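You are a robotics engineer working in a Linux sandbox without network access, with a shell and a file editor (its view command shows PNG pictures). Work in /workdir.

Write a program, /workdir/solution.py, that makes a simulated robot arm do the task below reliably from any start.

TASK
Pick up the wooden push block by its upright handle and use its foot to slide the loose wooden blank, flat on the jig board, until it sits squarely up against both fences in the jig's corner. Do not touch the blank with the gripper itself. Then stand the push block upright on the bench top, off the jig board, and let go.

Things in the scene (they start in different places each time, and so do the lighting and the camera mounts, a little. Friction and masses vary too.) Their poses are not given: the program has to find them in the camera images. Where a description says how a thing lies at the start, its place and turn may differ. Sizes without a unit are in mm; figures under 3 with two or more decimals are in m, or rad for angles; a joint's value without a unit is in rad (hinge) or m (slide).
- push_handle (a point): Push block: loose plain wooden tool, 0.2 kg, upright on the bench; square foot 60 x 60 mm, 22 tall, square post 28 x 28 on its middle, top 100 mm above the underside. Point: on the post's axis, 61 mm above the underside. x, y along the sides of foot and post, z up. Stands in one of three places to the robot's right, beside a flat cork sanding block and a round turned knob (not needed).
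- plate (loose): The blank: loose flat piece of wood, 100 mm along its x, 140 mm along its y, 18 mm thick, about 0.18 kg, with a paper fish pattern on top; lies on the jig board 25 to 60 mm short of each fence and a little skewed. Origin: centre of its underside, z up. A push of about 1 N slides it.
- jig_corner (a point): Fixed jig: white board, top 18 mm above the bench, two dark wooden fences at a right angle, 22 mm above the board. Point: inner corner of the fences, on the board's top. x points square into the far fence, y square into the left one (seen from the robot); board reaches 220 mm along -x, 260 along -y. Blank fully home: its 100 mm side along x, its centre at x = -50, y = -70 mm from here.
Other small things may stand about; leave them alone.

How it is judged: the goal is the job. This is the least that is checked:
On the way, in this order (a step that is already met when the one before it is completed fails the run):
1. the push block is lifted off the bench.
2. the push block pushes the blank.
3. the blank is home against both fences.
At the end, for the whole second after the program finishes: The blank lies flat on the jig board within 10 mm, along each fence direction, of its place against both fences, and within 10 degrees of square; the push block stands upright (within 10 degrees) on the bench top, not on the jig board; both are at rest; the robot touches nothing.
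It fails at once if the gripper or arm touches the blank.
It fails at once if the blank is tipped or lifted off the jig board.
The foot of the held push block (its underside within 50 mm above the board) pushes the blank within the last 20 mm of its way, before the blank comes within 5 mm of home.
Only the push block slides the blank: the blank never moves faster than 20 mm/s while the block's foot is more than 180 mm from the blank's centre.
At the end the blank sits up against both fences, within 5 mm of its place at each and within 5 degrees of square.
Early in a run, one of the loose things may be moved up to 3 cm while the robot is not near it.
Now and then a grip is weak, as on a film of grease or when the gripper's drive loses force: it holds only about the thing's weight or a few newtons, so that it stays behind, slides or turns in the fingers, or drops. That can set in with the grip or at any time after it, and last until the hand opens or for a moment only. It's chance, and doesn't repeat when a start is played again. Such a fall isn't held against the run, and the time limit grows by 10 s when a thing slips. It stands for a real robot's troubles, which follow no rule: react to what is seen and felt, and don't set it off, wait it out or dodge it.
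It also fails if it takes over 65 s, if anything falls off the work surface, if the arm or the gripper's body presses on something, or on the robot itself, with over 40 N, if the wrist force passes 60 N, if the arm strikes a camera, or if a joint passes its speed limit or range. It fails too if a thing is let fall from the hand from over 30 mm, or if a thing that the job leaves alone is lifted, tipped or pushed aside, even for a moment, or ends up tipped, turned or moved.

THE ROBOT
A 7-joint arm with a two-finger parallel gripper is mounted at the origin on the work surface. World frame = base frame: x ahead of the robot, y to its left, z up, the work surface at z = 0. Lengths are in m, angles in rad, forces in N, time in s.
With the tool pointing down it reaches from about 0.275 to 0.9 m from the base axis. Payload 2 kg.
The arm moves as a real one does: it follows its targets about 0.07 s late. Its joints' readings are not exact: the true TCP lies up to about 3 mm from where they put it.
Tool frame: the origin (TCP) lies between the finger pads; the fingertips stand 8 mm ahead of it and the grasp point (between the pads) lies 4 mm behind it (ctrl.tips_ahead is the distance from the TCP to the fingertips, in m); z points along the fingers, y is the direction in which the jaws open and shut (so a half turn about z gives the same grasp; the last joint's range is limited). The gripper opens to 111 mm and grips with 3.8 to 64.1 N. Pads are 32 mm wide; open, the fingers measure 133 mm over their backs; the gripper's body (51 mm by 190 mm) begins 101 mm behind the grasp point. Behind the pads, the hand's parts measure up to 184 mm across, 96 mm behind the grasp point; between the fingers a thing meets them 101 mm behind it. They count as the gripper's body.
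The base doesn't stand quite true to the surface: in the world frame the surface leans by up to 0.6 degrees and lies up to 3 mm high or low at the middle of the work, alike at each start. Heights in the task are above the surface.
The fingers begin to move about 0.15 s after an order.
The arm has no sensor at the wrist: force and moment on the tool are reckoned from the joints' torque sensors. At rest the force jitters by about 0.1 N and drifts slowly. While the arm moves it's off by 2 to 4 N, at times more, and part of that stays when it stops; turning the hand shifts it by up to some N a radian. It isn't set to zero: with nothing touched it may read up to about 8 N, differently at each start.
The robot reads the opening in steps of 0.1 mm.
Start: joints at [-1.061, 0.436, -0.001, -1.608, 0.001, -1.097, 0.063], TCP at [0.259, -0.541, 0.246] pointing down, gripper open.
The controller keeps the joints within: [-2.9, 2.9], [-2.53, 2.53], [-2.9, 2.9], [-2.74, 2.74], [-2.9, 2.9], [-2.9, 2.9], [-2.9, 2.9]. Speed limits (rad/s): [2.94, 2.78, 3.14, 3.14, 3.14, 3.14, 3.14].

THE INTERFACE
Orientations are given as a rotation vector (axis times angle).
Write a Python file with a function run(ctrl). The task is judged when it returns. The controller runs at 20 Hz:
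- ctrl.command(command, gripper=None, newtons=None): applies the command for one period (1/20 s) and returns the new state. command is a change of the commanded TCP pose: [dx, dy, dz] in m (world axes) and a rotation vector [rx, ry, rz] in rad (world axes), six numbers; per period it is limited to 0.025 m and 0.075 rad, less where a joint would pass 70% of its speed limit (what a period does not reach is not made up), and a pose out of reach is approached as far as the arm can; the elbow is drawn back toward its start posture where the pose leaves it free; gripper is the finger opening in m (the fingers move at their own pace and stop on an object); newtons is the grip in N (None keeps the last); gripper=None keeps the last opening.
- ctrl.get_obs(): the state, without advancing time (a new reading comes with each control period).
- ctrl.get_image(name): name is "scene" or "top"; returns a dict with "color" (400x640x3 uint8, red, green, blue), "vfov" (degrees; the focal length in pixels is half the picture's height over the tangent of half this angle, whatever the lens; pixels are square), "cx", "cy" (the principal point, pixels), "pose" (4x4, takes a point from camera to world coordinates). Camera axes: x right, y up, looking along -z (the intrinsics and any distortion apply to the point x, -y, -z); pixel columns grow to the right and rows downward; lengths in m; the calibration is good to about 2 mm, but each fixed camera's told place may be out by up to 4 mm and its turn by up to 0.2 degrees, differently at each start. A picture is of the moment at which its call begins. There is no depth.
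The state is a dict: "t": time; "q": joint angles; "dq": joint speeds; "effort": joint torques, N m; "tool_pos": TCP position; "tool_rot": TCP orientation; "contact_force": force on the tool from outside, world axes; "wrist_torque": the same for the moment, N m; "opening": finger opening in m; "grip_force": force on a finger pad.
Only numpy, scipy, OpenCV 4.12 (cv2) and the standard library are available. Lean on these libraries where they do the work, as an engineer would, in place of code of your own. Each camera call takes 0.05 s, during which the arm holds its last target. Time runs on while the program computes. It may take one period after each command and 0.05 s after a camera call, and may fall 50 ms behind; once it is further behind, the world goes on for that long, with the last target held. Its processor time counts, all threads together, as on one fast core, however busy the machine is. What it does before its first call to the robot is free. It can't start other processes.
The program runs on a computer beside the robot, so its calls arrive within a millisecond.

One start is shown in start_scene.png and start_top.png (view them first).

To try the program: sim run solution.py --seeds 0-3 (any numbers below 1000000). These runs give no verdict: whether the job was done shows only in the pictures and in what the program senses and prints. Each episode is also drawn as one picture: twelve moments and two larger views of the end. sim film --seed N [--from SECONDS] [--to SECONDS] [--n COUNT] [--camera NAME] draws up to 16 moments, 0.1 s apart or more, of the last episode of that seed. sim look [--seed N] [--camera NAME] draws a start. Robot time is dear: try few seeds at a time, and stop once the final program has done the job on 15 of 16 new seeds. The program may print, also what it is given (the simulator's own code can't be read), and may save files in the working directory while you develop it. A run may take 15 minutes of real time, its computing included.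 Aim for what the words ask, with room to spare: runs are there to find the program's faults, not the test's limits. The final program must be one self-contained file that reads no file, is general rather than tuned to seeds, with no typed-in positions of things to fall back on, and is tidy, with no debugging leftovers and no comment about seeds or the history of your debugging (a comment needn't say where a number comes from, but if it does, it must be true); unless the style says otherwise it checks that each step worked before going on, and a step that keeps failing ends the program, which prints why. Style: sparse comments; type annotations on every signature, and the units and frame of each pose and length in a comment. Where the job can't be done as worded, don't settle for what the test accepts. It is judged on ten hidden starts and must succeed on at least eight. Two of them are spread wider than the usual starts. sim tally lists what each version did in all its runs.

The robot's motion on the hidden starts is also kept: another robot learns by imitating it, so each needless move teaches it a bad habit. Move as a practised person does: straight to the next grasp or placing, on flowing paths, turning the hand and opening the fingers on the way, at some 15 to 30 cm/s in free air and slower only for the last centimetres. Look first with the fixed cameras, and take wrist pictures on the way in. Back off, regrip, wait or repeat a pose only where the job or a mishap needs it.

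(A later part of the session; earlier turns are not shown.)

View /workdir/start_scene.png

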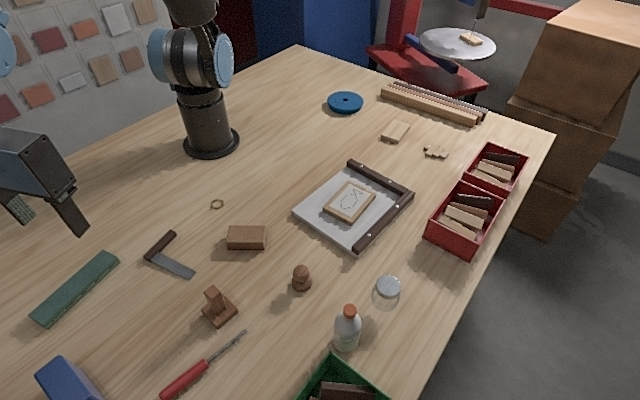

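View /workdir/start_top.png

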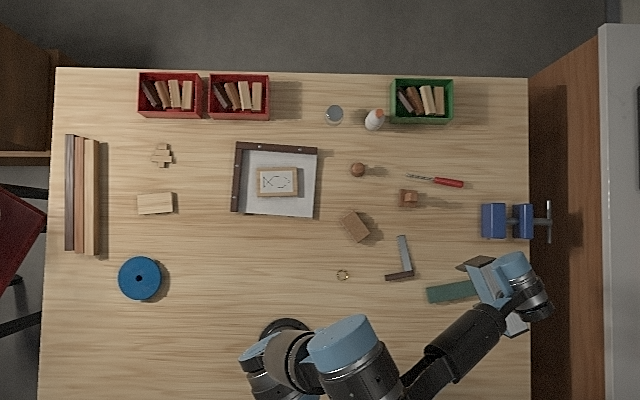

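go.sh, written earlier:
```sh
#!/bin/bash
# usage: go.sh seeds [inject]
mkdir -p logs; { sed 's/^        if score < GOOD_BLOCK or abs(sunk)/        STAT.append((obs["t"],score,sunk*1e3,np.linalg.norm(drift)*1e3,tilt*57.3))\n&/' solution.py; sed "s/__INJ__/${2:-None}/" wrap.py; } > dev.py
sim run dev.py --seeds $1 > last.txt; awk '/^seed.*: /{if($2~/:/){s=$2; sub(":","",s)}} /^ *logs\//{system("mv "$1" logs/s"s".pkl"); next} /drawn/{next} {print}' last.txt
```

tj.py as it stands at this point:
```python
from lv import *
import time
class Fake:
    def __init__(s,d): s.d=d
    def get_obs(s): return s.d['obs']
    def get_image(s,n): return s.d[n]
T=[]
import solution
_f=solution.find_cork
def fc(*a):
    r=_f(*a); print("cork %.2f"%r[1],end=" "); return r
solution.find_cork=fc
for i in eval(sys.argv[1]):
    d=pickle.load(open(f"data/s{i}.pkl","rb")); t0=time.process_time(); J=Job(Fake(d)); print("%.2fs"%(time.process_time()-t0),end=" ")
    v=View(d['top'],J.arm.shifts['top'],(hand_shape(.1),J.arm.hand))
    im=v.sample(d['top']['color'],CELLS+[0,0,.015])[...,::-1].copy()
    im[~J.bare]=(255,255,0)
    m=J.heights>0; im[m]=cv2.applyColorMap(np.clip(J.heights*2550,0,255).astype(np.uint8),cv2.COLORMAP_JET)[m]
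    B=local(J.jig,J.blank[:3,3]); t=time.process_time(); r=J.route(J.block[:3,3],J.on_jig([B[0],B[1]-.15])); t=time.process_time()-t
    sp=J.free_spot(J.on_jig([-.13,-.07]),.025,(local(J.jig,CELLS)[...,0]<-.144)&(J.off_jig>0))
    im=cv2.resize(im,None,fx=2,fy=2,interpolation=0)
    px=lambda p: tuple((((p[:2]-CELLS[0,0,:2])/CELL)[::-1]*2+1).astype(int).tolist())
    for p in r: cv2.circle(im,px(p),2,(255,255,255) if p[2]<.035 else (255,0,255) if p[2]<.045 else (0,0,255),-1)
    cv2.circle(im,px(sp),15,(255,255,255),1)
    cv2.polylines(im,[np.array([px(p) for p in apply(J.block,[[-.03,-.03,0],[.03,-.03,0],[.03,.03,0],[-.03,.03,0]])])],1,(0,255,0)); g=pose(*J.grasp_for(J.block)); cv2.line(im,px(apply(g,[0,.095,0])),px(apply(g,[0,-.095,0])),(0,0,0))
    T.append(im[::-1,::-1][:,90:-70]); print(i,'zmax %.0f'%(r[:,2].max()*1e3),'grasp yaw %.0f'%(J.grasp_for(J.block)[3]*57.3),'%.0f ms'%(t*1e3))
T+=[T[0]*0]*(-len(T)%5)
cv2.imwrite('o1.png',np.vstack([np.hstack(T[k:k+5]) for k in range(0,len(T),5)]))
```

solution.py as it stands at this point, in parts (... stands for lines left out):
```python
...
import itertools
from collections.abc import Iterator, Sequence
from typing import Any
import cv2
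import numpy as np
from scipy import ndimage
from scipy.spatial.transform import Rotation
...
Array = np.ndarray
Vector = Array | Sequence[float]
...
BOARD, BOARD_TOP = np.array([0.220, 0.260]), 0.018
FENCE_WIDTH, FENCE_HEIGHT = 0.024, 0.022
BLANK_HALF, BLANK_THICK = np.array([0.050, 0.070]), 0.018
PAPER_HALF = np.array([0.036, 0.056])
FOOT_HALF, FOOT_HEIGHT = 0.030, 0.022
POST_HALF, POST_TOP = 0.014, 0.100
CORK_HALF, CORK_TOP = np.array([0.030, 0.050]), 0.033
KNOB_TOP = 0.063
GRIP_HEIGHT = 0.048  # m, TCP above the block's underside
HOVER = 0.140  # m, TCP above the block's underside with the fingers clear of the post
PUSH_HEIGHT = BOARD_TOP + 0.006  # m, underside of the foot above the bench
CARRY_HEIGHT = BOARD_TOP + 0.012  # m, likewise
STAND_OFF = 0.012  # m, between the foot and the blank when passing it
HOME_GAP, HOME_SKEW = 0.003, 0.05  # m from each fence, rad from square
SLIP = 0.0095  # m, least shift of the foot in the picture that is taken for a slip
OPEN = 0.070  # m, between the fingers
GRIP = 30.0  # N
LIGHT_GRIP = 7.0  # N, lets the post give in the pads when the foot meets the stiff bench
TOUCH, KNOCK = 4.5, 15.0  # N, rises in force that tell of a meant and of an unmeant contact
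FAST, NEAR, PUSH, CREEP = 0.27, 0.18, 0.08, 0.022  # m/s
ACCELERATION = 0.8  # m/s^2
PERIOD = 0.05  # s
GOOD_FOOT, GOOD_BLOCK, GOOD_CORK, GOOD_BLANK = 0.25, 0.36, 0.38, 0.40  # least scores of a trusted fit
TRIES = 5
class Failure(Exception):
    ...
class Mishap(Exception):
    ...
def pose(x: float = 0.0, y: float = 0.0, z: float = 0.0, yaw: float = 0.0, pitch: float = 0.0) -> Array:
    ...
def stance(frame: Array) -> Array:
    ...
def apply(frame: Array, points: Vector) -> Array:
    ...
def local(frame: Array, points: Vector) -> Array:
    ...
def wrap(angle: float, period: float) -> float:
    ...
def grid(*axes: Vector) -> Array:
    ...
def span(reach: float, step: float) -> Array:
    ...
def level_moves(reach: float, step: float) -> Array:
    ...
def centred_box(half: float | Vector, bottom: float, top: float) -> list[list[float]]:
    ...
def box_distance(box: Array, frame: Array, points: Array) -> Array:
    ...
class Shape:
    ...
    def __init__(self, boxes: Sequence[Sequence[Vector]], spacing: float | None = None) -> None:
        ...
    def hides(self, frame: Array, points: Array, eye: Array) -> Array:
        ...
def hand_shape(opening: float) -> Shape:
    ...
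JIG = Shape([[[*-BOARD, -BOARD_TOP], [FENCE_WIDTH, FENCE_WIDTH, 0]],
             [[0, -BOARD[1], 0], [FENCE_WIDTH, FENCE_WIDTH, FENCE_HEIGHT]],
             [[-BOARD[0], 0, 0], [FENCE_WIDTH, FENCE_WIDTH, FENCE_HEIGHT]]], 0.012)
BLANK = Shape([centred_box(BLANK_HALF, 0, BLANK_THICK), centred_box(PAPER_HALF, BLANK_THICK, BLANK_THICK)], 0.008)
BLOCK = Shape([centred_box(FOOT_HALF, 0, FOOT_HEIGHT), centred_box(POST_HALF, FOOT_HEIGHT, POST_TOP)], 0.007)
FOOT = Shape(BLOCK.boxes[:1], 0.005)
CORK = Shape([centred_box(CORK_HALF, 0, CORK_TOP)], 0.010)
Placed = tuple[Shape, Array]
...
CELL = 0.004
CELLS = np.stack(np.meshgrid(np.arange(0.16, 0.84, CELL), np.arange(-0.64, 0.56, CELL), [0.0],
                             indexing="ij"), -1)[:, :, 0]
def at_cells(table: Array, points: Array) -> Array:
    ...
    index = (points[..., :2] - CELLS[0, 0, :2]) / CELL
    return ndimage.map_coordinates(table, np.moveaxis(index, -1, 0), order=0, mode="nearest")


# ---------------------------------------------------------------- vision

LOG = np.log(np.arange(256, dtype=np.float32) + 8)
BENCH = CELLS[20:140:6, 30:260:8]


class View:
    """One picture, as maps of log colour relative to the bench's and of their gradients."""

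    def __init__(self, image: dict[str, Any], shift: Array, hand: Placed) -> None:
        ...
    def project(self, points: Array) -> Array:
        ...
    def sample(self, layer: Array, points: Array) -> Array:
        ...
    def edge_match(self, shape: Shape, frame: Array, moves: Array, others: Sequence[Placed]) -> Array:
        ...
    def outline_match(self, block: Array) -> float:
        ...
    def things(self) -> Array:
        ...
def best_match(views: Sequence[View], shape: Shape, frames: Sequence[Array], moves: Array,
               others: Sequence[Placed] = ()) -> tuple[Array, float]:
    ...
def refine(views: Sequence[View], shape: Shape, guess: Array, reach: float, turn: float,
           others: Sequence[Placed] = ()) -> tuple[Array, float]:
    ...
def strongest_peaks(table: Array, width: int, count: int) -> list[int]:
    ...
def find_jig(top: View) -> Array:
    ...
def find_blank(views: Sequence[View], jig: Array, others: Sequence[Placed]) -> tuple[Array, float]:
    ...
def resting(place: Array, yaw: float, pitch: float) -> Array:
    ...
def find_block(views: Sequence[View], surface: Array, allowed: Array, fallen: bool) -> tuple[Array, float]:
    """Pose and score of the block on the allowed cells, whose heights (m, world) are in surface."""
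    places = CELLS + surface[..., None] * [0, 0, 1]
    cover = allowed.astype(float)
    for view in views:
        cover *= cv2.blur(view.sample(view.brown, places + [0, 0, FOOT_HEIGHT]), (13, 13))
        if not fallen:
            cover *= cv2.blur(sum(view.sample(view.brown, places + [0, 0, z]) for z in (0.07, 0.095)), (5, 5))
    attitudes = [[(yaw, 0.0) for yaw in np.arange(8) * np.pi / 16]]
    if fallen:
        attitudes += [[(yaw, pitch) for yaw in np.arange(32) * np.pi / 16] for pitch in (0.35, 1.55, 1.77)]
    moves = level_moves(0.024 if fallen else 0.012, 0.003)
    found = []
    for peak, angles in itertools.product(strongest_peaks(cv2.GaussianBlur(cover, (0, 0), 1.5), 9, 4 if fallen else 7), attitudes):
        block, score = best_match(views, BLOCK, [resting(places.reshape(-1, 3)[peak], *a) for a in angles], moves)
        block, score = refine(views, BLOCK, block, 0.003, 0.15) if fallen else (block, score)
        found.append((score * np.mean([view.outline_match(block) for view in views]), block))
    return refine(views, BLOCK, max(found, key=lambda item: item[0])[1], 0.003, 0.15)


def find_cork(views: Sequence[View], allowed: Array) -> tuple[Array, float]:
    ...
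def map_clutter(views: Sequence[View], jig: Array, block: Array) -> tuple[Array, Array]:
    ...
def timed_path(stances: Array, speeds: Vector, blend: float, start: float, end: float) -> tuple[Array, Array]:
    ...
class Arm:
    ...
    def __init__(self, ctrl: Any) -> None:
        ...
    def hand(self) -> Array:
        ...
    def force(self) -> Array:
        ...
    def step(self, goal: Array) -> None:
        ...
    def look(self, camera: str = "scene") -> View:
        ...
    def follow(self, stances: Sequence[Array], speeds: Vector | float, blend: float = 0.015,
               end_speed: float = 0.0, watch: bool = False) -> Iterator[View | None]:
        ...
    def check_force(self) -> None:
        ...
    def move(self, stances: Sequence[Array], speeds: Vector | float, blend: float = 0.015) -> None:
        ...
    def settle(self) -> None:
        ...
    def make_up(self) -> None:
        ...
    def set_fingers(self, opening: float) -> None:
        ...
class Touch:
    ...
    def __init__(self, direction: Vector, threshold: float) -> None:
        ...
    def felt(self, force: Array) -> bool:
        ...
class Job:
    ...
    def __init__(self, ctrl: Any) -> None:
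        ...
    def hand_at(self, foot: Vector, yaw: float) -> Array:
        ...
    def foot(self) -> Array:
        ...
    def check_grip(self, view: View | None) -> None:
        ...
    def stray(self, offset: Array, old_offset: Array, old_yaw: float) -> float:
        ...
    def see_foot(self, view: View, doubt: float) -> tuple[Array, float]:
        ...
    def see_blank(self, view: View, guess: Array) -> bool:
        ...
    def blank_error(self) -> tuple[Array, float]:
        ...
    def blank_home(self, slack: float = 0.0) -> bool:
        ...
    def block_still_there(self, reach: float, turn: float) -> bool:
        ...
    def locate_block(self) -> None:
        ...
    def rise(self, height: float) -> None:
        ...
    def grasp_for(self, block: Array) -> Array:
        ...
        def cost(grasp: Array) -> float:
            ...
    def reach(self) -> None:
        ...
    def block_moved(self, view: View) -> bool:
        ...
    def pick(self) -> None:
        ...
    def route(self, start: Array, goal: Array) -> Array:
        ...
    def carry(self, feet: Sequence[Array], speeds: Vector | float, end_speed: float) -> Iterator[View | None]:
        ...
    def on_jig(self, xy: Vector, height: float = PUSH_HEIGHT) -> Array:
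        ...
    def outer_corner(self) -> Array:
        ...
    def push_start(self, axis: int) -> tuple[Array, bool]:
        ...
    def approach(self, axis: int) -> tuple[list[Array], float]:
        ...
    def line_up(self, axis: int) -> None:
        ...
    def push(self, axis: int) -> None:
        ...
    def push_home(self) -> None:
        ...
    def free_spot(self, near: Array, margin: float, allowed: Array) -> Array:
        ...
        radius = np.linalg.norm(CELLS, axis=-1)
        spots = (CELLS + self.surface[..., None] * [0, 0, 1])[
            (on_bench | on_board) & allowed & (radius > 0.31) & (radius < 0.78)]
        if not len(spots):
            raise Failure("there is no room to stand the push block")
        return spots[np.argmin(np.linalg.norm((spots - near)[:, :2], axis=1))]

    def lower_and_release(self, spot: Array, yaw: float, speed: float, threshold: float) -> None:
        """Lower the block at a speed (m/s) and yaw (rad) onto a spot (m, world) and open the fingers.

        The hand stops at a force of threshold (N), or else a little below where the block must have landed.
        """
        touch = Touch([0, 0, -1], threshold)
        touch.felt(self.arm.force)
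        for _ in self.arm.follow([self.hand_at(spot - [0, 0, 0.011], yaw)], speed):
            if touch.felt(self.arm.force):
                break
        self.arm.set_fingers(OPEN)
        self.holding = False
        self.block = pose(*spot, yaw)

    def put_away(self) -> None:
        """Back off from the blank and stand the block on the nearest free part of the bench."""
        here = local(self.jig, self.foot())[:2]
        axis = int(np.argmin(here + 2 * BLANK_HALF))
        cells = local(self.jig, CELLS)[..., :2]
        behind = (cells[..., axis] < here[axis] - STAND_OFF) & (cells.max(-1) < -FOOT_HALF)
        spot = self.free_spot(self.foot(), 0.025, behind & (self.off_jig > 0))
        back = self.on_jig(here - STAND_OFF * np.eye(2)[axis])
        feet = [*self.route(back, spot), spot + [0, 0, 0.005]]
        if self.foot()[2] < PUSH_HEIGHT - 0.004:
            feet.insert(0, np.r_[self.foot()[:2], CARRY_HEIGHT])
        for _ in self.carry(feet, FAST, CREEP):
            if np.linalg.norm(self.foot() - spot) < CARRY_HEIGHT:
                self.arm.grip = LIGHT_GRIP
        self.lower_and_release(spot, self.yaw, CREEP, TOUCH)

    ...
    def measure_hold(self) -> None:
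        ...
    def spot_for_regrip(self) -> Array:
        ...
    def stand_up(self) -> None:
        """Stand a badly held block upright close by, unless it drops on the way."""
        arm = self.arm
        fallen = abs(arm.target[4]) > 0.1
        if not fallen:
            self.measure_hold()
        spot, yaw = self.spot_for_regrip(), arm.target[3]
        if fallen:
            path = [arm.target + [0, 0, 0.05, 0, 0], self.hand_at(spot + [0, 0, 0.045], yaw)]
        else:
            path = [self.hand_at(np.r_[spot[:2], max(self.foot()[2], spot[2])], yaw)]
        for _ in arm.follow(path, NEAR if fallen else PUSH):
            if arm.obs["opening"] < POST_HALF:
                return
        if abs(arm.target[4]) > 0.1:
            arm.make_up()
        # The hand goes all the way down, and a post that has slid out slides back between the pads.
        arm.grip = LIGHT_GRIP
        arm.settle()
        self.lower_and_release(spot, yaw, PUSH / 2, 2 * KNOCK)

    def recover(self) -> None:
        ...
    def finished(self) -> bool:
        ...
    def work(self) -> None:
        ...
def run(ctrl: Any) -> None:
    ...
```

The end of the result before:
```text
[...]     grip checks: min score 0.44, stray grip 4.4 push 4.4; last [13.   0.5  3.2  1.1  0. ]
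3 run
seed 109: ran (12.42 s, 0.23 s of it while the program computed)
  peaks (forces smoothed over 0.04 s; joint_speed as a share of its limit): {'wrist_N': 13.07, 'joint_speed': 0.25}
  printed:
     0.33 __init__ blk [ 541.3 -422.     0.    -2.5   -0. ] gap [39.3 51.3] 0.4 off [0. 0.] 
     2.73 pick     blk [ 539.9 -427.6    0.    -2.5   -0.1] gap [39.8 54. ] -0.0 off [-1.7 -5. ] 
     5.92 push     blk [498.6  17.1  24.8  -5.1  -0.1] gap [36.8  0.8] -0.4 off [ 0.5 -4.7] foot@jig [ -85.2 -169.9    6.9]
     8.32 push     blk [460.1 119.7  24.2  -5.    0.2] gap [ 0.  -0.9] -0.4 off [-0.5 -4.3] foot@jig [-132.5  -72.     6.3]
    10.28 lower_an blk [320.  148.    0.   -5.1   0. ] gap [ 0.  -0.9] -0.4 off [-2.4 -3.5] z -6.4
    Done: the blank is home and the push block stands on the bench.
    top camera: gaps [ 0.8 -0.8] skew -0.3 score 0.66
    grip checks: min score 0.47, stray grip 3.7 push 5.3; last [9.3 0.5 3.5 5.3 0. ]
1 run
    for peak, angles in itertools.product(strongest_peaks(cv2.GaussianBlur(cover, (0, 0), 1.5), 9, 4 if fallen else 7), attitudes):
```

```bash
cd /workdir; python3 - <<'E'
s=open('solution.py').read()
def rep(a,b):
    global s
    assert s.count(a)==1,(s.count(a),a); s=s.replace(a,b)
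rep("""    for peak, angles in itertools.product(strongest_peaks(cv2.GaussianBlur(cover, (0, 0), 1.5), 9, 4 if fallen else 7), attitudes):
""","""    peaks = strongest_peaks(cv2.GaussianBlur(cover, (0, 0), 1.5), 9, 4 if fallen else 7)
    for peak, angles in itertools.product(peaks, attitudes):
""")
rep("""        block, score = refine(views, BLOCK, block, 0.003, 0.15) if fallen else (block, score)
""","""        if fallen:
            block, score = refine(views, BLOCK, block, 0.003, 0.15)
""")
rep('''    """Pose and score of the block on the allowed cells, whose heights (m, world) are in surface."""''','''    """Pose and score of the block on the allowed cells, whose heights (m, world) are in surface.

    If it may have fallen, leaning and lying poses are tried as well as upright ones.
    """''')
rep("BENCH = CELLS[20:140:6, 30:260:8]","BENCH = CELLS[20:140:6, 30:260:8]  # points (m, world) that mostly show bare bench")
open('solution.py','w').write(s)
E
./go.sh 109 "dict(at=('line_up',1),delay=-.01,dur=99,kind='weak',hide=0)" | grep -v "pick\|init"
./go.sh 110 "dict(at=('put_away',1),delay=.1,dur=99,kind='open',gap=.0283,hide=1)" | grep -v "pick\|init"; sim tally | tail -3; sed -n '1,62p' solution.py
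```

```text
seed 109: ran (14.71 s, 0.31 s of it while the program computed)
  peaks (forces smoothed over 0.04 s; joint_speed as a share of its limit): {'wrist_N': 13.13, 'joint_speed': 0.25}
  printed:
     2.77 push     blk [ 539.9 -427.6    0.    -2.5   -0.1] gap [39.8 54. ] -0.0 off [-1.7 -5. ] foot@jig [  -4.7 -609.4  -17.7]
    2.8 s: the grip gave way
     3.06 measure_ blk [ 540.5 -427.8    2.4   -2.5   -0.2] gap [39.7 54.3] -0.7 off [-1.7 -5. ] held [  0.   0. -48.  -0.  -0.]
     3.96 lower_an blk [ 539.7 -427.     0.    -2.5    0. ] gap [39.7 54.3] -0.7 off [-1.7 -5. ] z -10.4
     4.21 locate_b blk [ 539.3 -427.     0.    -5.1   -0. ] gap [39.7 54.3] -0.7 off [-1.7 -5. ] 
     8.21 push     blk [498.8  17.3  24.8  -5.1  -0.1] gap [37.1  0.8] -0.4 off [ 0.9 -5.2] foot@jig [ -85.2 -170.4    6.9]
    10.66 push     blk [461.5 118.4  24.4  -5.    0.3] gap [-0.2 -0.2] 1.1 off [ 0.4 -5. ] foot@jig [-131.8  -72.2    6.3]
    12.56 lower_an blk [320.  148.    0.   -5.1   0. ] gap [-0.2 -0.2] 1.1 off [-1.  -4.5] z -5.4
    Done: the blank is home and the push block stands on the bench.
    top camera: gaps [ 0.4 -0.8] skew -1.0 score 0.65
    grip checks: min score 0.47, stray grip 3.9 push 4.2; last [11.7  0.5  1.7  4.2  0. ]
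1 run
seed 110: ran (15.3 s, 0.35 s of it while the program computed)
  peaks (forces smoothed over 0.04 s; joint_speed as a share of its limit): {'wrist_N': 12.8, 'joint_speed': 0.24}
  printed:
     5.72 push     blk [546.   72.9  24.8  -0.2  -0.1] gap [48.  -1.7] -1.8 off [-1.4 -2.4] foot@jig [-101.7 -165.8    6.9]
     8.32 push     blk [517.1 172.   24.3  -0.    0.3] gap [ 0.  -3.7] 0.7 off [ 0.5 -3.1] foot@jig [-131.3  -67.5    6.2]
    8.8 s: the block slipped in the fingers
     9.15 measure_ blk [444.5 170.   20.6   0.1  -0.4] gap [ 0.3 -4. ] 0.7 off [ 1.8 -4.5] held [  0.   0. -48.  -0.  -0.]
    10.50 lower_an blk [448.  172.   18.   -0.2   0. ] gap [ 0.3 -4. ] 0.7 off [ 1.8 -4.5] z 7.0
    10.75 locate_b blk [442.7 170.   18.    1.5  -0. ] gap [ 0.3 -4. ] 0.7 off [ 1.8 -4.5] 
    13.15 lower_an blk [372.  164.    0.   -0.2   0. ] gap [ 0.3 -3.7] 1.1 off [ 3.  -5.2] z -2.9
    Done: the blank is home and the push block stands on the bench.
    top camera: gaps [0.7 0.8] skew -0.2 score 0.71
    grip checks: min score 0.45, stray grip 20.4 push 16.2; last [12.3  0.5  0.6  0.6  0. ]
1 run
version 27, dev.py: 1 runs, on seeds 109; peak wrist force 13 N, highest fall 0 mm, largest shift of a thing to be left alone 0 mm
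version 28, dev.py: 1 runs, on seeds 110; peak wrist force 13 N, highest fall 0 mm, largest shift of a thing to be left alone 0 mm
The program as it stands hasn't run.
"""Slide a blank into the corner of a jig with a push block, then stand the block on the bench.

Lengths are in m, angles in rad, forces in N and times in s. A pose is a 4x4 matrix that takes
a point from a thing's own frame to the world frame, unless a comment names another frame.
A stance is [x, y, z, yaw, pitch] (m, rad, world) of the hand frame, which lies at the TCP
with z toward the wrist and y along the jaws' travel.
"""
import itertools
from collections.abc import Iterator, Sequence
from typing import Any

import cv2
import numpy as np
from scipy import ndimage
from scipy.spatial.transform import Rotation

cv2.setNumThreads(1)
Array = np.ndarray
Vector = Array | Sequence[float]

# Sizes of the things, m.
BOARD, BOARD_TOP = np.array([0.220, 0.260]), 0.018
FENCE_WIDTH, FENCE_HEIGHT = 0.024, 0.022
BLANK_HALF, BLANK_THICK = np.array([0.050, 0.070]), 0.018
PAPER_HALF = np.array([0.036, 0.056])
FOOT_HALF, FOOT_HEIGHT = 0.030, 0.022
POST_HALF, POST_TOP = 0.014, 0.100
CORK_HALF, CORK_TOP = np.array([0.030, 0.050]), 0.033
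KNOB_TOP = 0.063

GRIP_HEIGHT = 0.048  # m, TCP above the block's underside
HOVER = 0.140  # m, TCP above the block's underside with the fingers clear of the post
PUSH_HEIGHT = BOARD_TOP + 0.006  # m, underside of the foot above the bench
CARRY_HEIGHT = BOARD_TOP + 0.012  # m, likewise
STAND_OFF = 0.012  # m, between the foot and the blank when passing it
HOME_GAP, HOME_SKEW = 0.003, 0.05  # m from each fence, rad from square
SLIP = 0.0095  # m, least shift of the foot in the picture that is taken for a slip
OPEN = 0.070  # m, between the fingers
GRIP = 30.0  # N
LIGHT_GRIP = 7.0  # N, lets the post give in the pads when the foot meets the stiff bench
TOUCH, KNOCK = 4.5, 15.0  # N, rises in force that tell of a meant and of an unmeant contact
FAST, NEAR, PUSH, CREEP = 0.27, 0.18, 0.08, 0.022  # m/s
ACCELERATION = 0.8  # m/s^2
PERIOD = 0.05  # s
GOOD_FOOT, GOOD_BLOCK, GOOD_CORK, GOOD_BLANK = 0.25, 0.36, 0.38, 0.40  # least scores of a trusted fit
TRIES = 5


class Failure(Exception):
    """The job cannot go on."""


class Mishap(Exception):
    """The block has to be set down or found again."""


# ---------------------------------------------------------------- geometry

def pose(x: float = 0.0, y: float = 0.0, z: float = 0.0, yaw: float = 0.0, pitch: float = 0.0) -> Array:
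    """Pose at x, y, z (m), turned by yaw about z and then by pitch about its own y (rad)."""
    c, s, cp, sp = np.cos(yaw), np.sin(yaw), np.cos(pitch), np.sin(pitch)
    return np.array([[c * cp, -s, c * sp, x], [s * cp, c, s * sp, y], [-sp, 0, cp, z], [0, 0, 0, 1]])
```

```bash
cd /workdir; python3 - <<'E'
s=open('solution.py').read()
def rep(a,b):
    global s
    assert s.count(a)==1,(s.count(a),a); s=s.replace(a,b)
rep("speed: float, threshold: float) -> None:\n        \"\"\"Lower","speed: float, threshold: float, depth: float) -> None:\n        \"\"\"Lower")
rep("or else a little below where the block must have landed.","or else a depth (m) below where the block should land.")
rep("spot - [0, 0, 0.011]","spot - [0, 0, depth]")
rep("CREEP, TOUCH)","CREEP, TOUCH, 0.011)")
rep("PUSH / 2, 2 * KNOCK)","PUSH / 2, 2 * KNOCK, 0.005)")
open('solution.py','w').write(s)
E
python3 -c "import solution"; sim run solution.py --seeds 2000-2007 | tee f1.txt
```

```text
seed 2000: ran (12.78 s, 0.23 s of it while the program computed)
  peaks (forces smoothed over 0.04 s; joint_speed as a share of its limit): {'wrist_N': 13.28, 'joint_speed': 0.24}
  printed:
    Done: the blank is home and the push block stands on the bench.
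seed 2001: ran (12.48 s, 0.23 s of it while the program computed)
  peaks (forces smoothed over 0.04 s; joint_speed as a share of its limit): {'wrist_N': 13.68, 'joint_speed': 0.26}
  printed:
    Done: the blank is home and the push block stands on the bench.
seed 2002: ran (12.08 s, 0.23 s of it while the program computed)
  peaks (forces smoothed over 0.04 s; joint_speed as a share of its limit): {'wrist_N': 13.64, 'joint_speed': 0.22}
  printed:
    Done: the blank is home and the push block stands on the bench.
seed 2003: ran (12.7 s, 0.25 s of it while the program computed)
  peaks (forces smoothed over 0.04 s; joint_speed as a share of its limit): {'wrist_N': 13.18, 'joint_speed': 0.26}
  printed:
    Done: the blank is home and the push block stands on the bench.
seed 2004: ran (12.87 s, 0.23 s of it while the program computed)
  peaks (forces smoothed over 0.04 s; joint_speed as a share of its limit): {'wrist_N': 13.96, 'joint_speed': 0.25}
  printed:
    Done: the blank is home and the push block stands on the bench.
seed 2005: ran (12.33 s, 0.23 s of it while the program computed)
  peaks (forces smoothed over 0.04 s; joint_speed as a share of its limit): {'wrist_N': 13.54, 'joint_speed': 0.28}
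  printed:
    Done: the blank is home and the push block stands on the bench.
seed 2006: ran (13.03 s, 0.23 s of it while the program computed)
  peaks (forces smoothed over 0.04 s; joint_speed as a share of its limit): {'wrist_N': 13.63, 'joint_speed': 0.21}
  printed:
    Done: the blank is home and the push block stands on the bench.
seed 2007: ran (15.59 s, 0.39 s of it while the program computed)
  peaks (forces smoothed over 0.04 s; joint_speed as a share of its limit): {'wrist_N': 14.32, 'joint_speed': 0.26}
  printed:
    8.3 s: the block slipped in the fingers
    Done: the blank is home and the push block stands on the bench.
seed 2000 drawn, picture: /workdir/pics/film_103_2000.png
seed 2001 drawn, picture: /workdir/pics/film_103_2001.png
seed 2002 drawn, picture: /workdir/pics/film_103_2002.png
seed 2003 drawn, picture: /workdir/pics/film_103_2003.png
seed 2004 drawn, picture: /workdir/pics/film_103_2004.png
seed 2005 drawn, picture: /workdir/pics/film_103_2005.png
seed 2006 drawn, picture: /workdir/pics/film_103_2006.png
seed 2007 drawn, picture: /workdir/pics/film_103_2007.png
8 run
```

```bash
cd /workdir; sim run solution.py --seeds 2008-2015 | grep -v drawn; sim tally | tail -2; python3 - <<'E'
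import cv2,glob,numpy as np
T=[]
for s in range(2000,2016):
    im=cv2.imread(glob.glob(f'pics/film_*_{s}.png')[0]); h=im.shape[0]-450
    t=cv2.resize(im[h+70:h+370,600+220:600+560],None,fx=1.45,fy=1.45,interpolation=cv2.INTER_CUBIC); cv2.putText(t,str(s),(5,20),0,.6,(0,0,255),2); T.append(t)
cv2.imwrite('o1.png',np.vstack([np.hstack(T[k:k+4]) for k in range(0,16,4)]))
E
```

View /workdir/o1.png

View /workdir/pics/film_103_2007.png

```text
seed 2008: ran (12.93 s, 0.23 s of it while the program computed)
  peaks (forces smoothed over 0.04 s; joint_speed as a share of its limit): {'wrist_N': 13.68, 'joint_speed': 0.27}
  printed:
    Done: the blank is home and the push block stands on the bench.
seed 2009: ran (12.4 s, 0.25 s of it while the program computed)
  peaks (forces smoothed over 0.04 s; joint_speed as a share of its limit): {'wrist_N': 12.41, 'joint_speed': 0.24}
  printed:
    Done: the blank is home and the push block stands on the bench.
seed 2010: ran (12.55 s, 0.25 s of it while the program computed)
  peaks (forces smoothed over 0.04 s; joint_speed as a share of its limit): {'wrist_N': 13.47, 'joint_speed': 0.4}
  printed:
    Done: the blank is home and the push block stands on the bench.
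seed 2011: ran (12.0 s, 0.25 s of it while the program computed)
  peaks (forces smoothed over 0.04 s; joint_speed as a share of its limit): {'wrist_N': 14.39, 'joint_speed': 0.25}
  printed:
    Done: the blank is home and the push block stands on the bench.
seed 2012: ran (11.57 s, 0.23 s of it while the program computed)
  peaks (forces smoothed over 0.04 s; joint_speed as a share of its limit): {'wrist_N': 12.22, 'joint_speed': 0.25}
  printed:
    Done: the blank is home and the push block stands on the bench.
seed 2013: ran (12.22 s, 0.23 s of it while the program computed)
  peaks (forces smoothed over 0.04 s; joint_speed as a share of its limit): {'wrist_N': 12.48, 'joint_speed': 0.26}
  printed:
    Done: the blank is home and the push block stands on the bench.
seed 2014: ran (15.66 s, 0.36 s of it while the program computed)
  peaks (forces smoothed over 0.04 s; joint_speed as a share of its limit): {'wrist_N': 13.22, 'joint_speed': 0.23}
  printed:
    9.2 s: the block slipped in the fingers
    Done: the blank is home and the push block stands on the bench.
seed 2015: ran (12.99 s, 0.24 s of it while the program computed)
  peaks (forces smoothed over 0.04 s; joint_speed as a share of its limit): {'wrist_N': 14.23, 'joint_speed': 0.31}
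  printed:
    Done: the blank is home and the push block stands on the bench.
8 run
version 28, dev.py: 1 runs, on seeds 110; peak wrist force 13 N, highest fall 0 mm, largest shift of a thing to be left alone 0 mm
version 29, solution.py as it stands: 16 runs, on seeds 2000-2015; peak wrist force 14 N, highest fall 0 mm, largest shift of a thing to be left alone 0 mm
```

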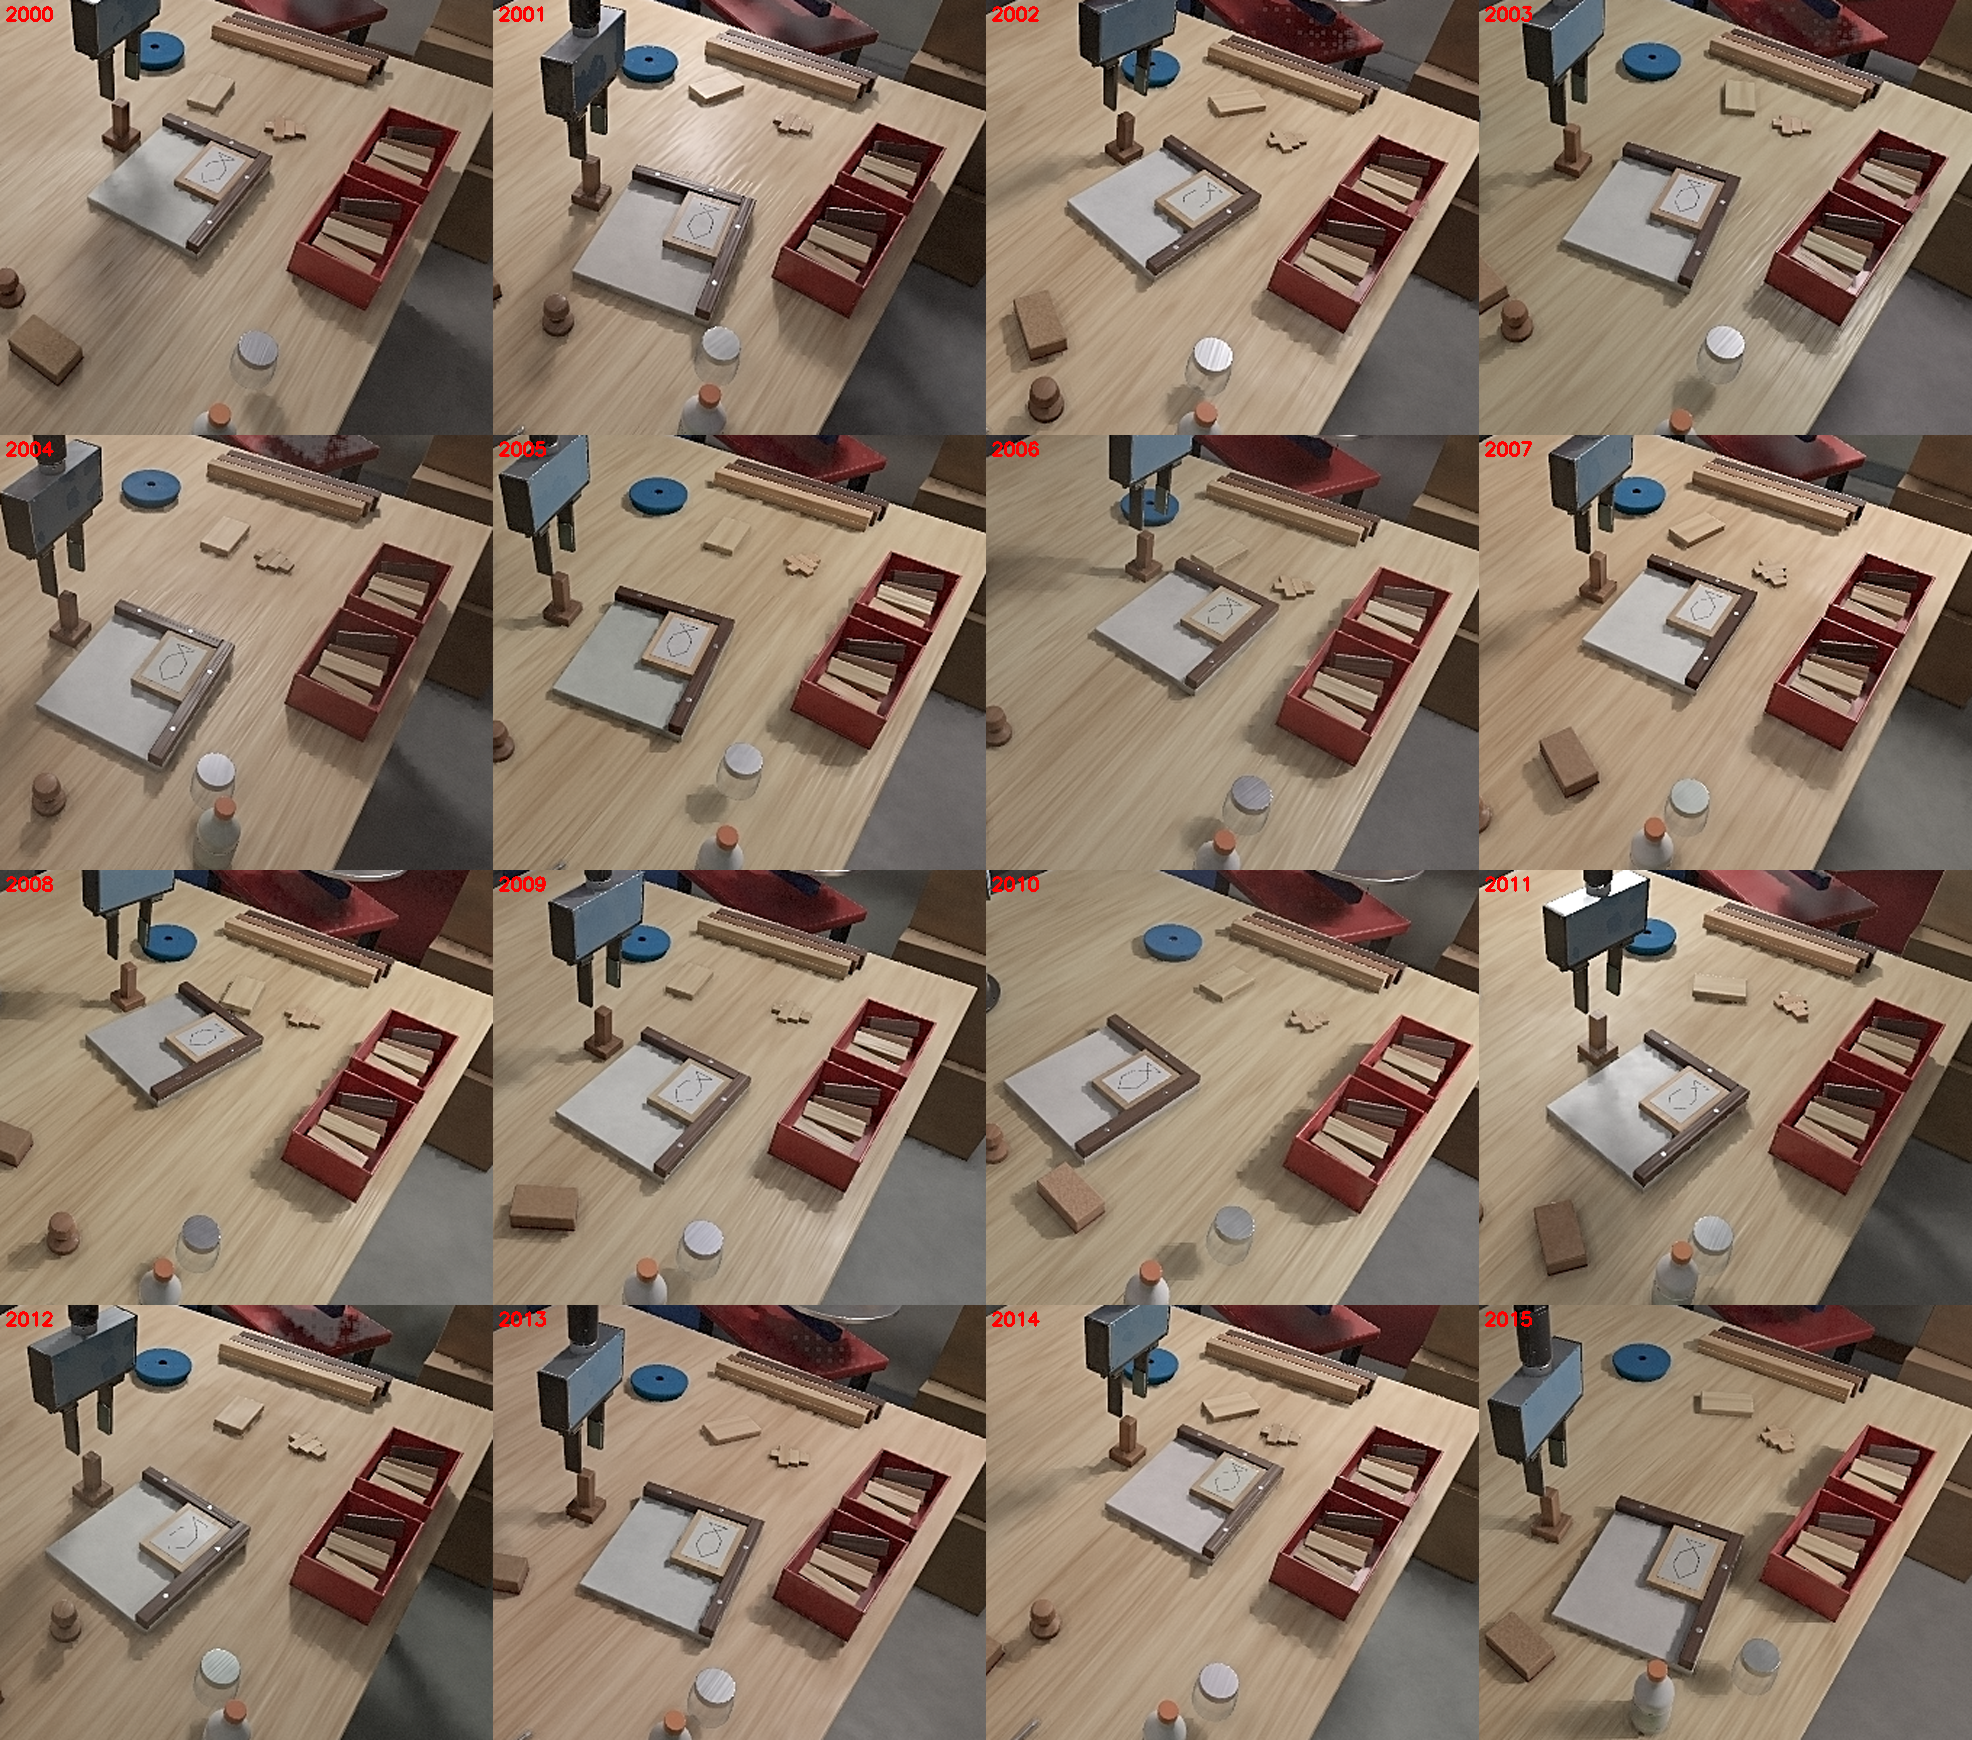

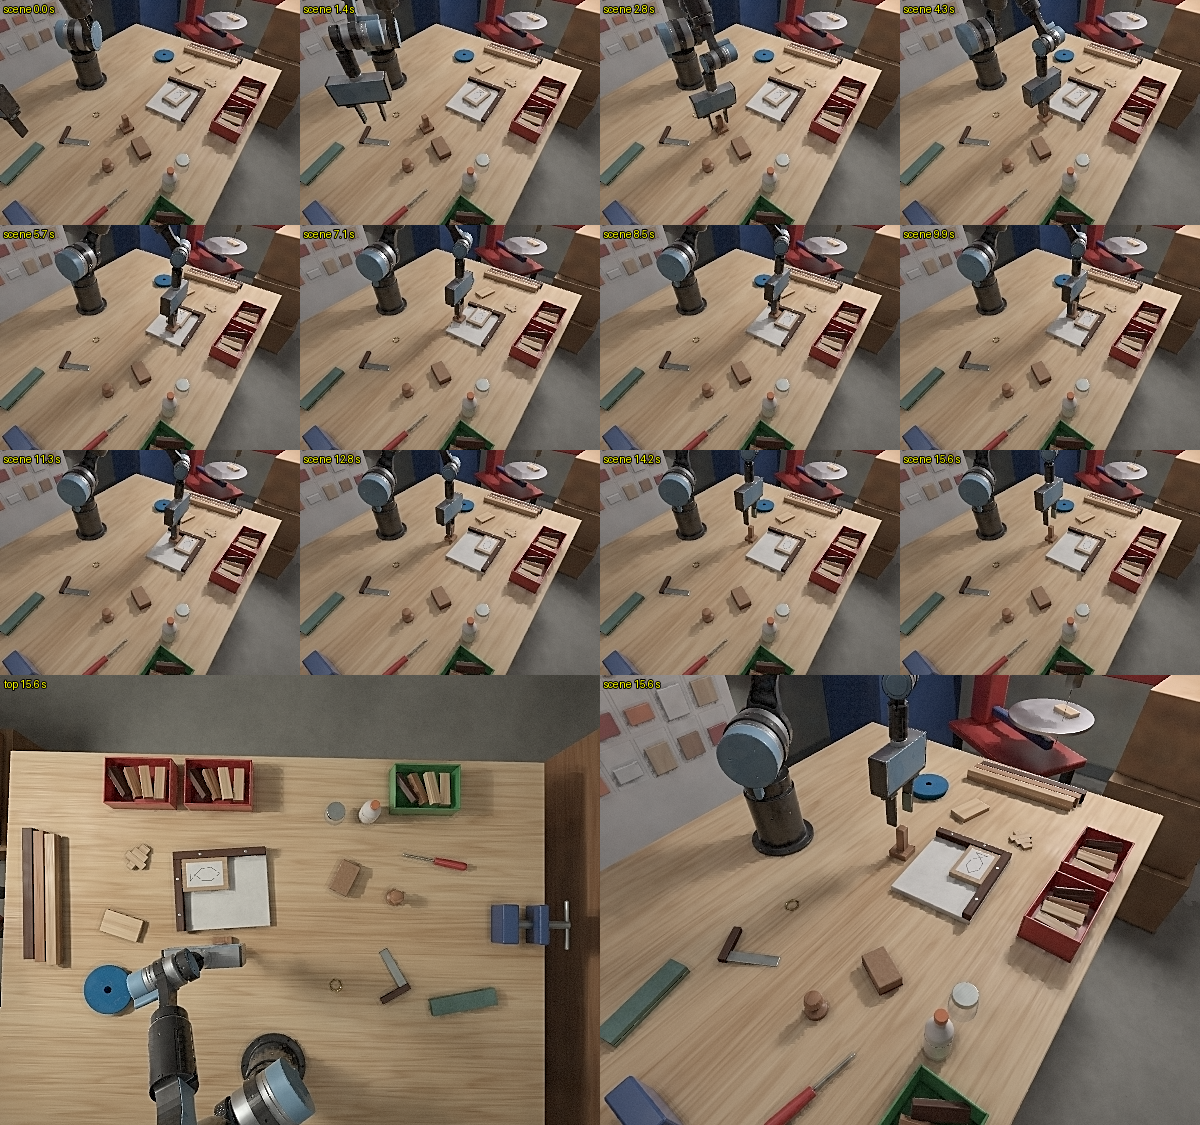

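```bash
cd /workdir; cp pics/film_*_2010.png o2.png; sim film --seed 2014 --from 8 --to 11 --n 8 | sed 's/picture: //' | xargs -I{} cp {} o3.png; grep -n "seed\|DBG\|STAT\|pickle\|open(" solution.py; wc -l solution.py
```

View /workdir/o2.png

View /workdir/o3.png

```text
995 solution.py
```

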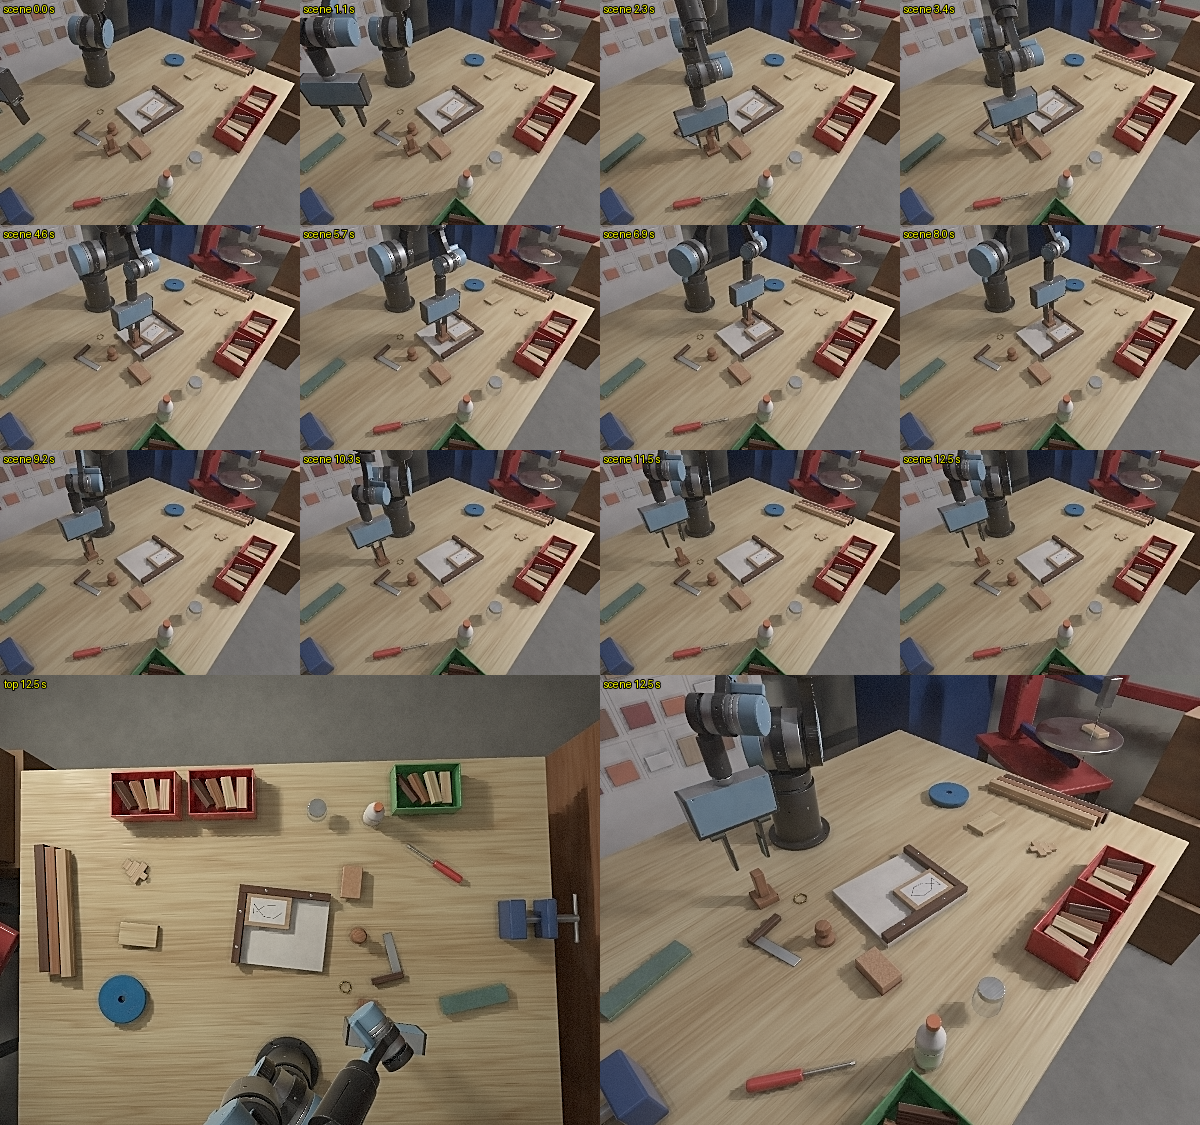

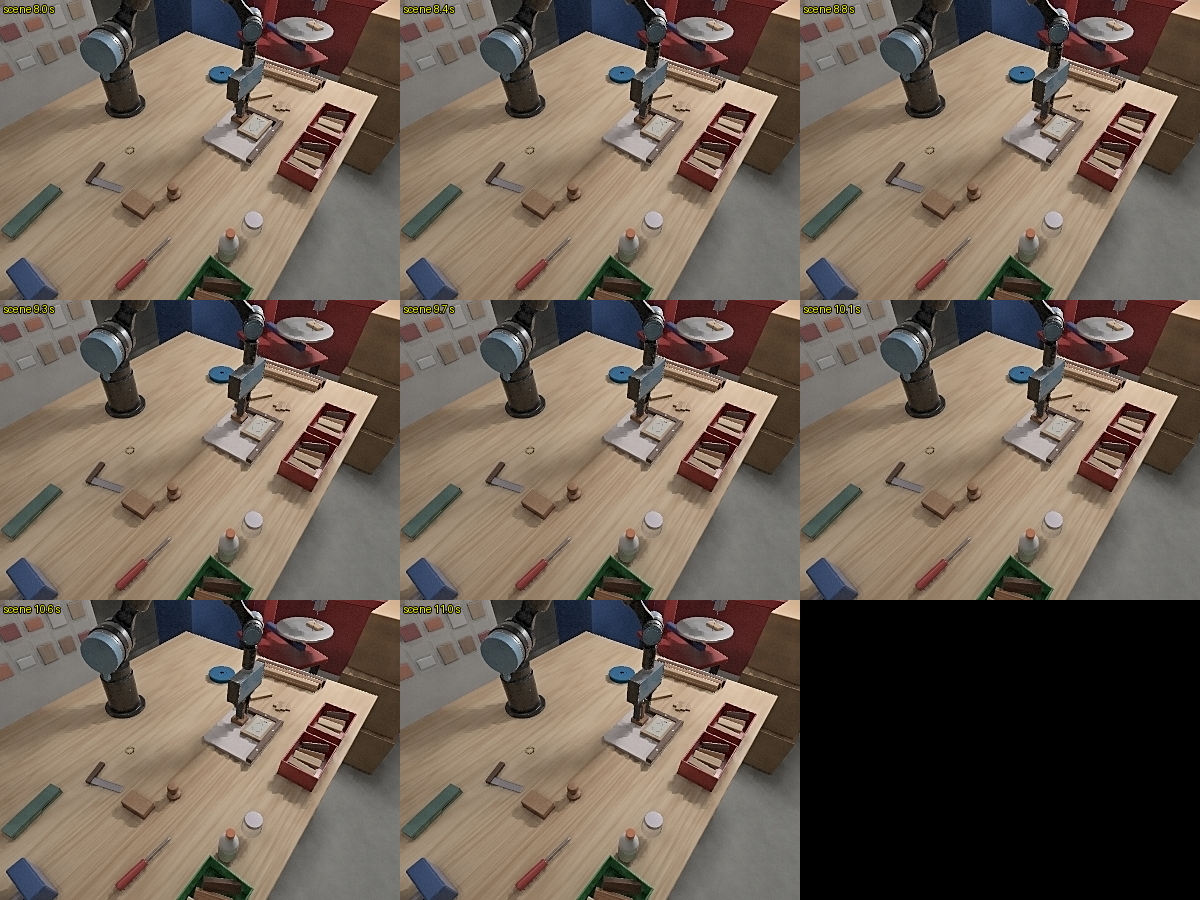

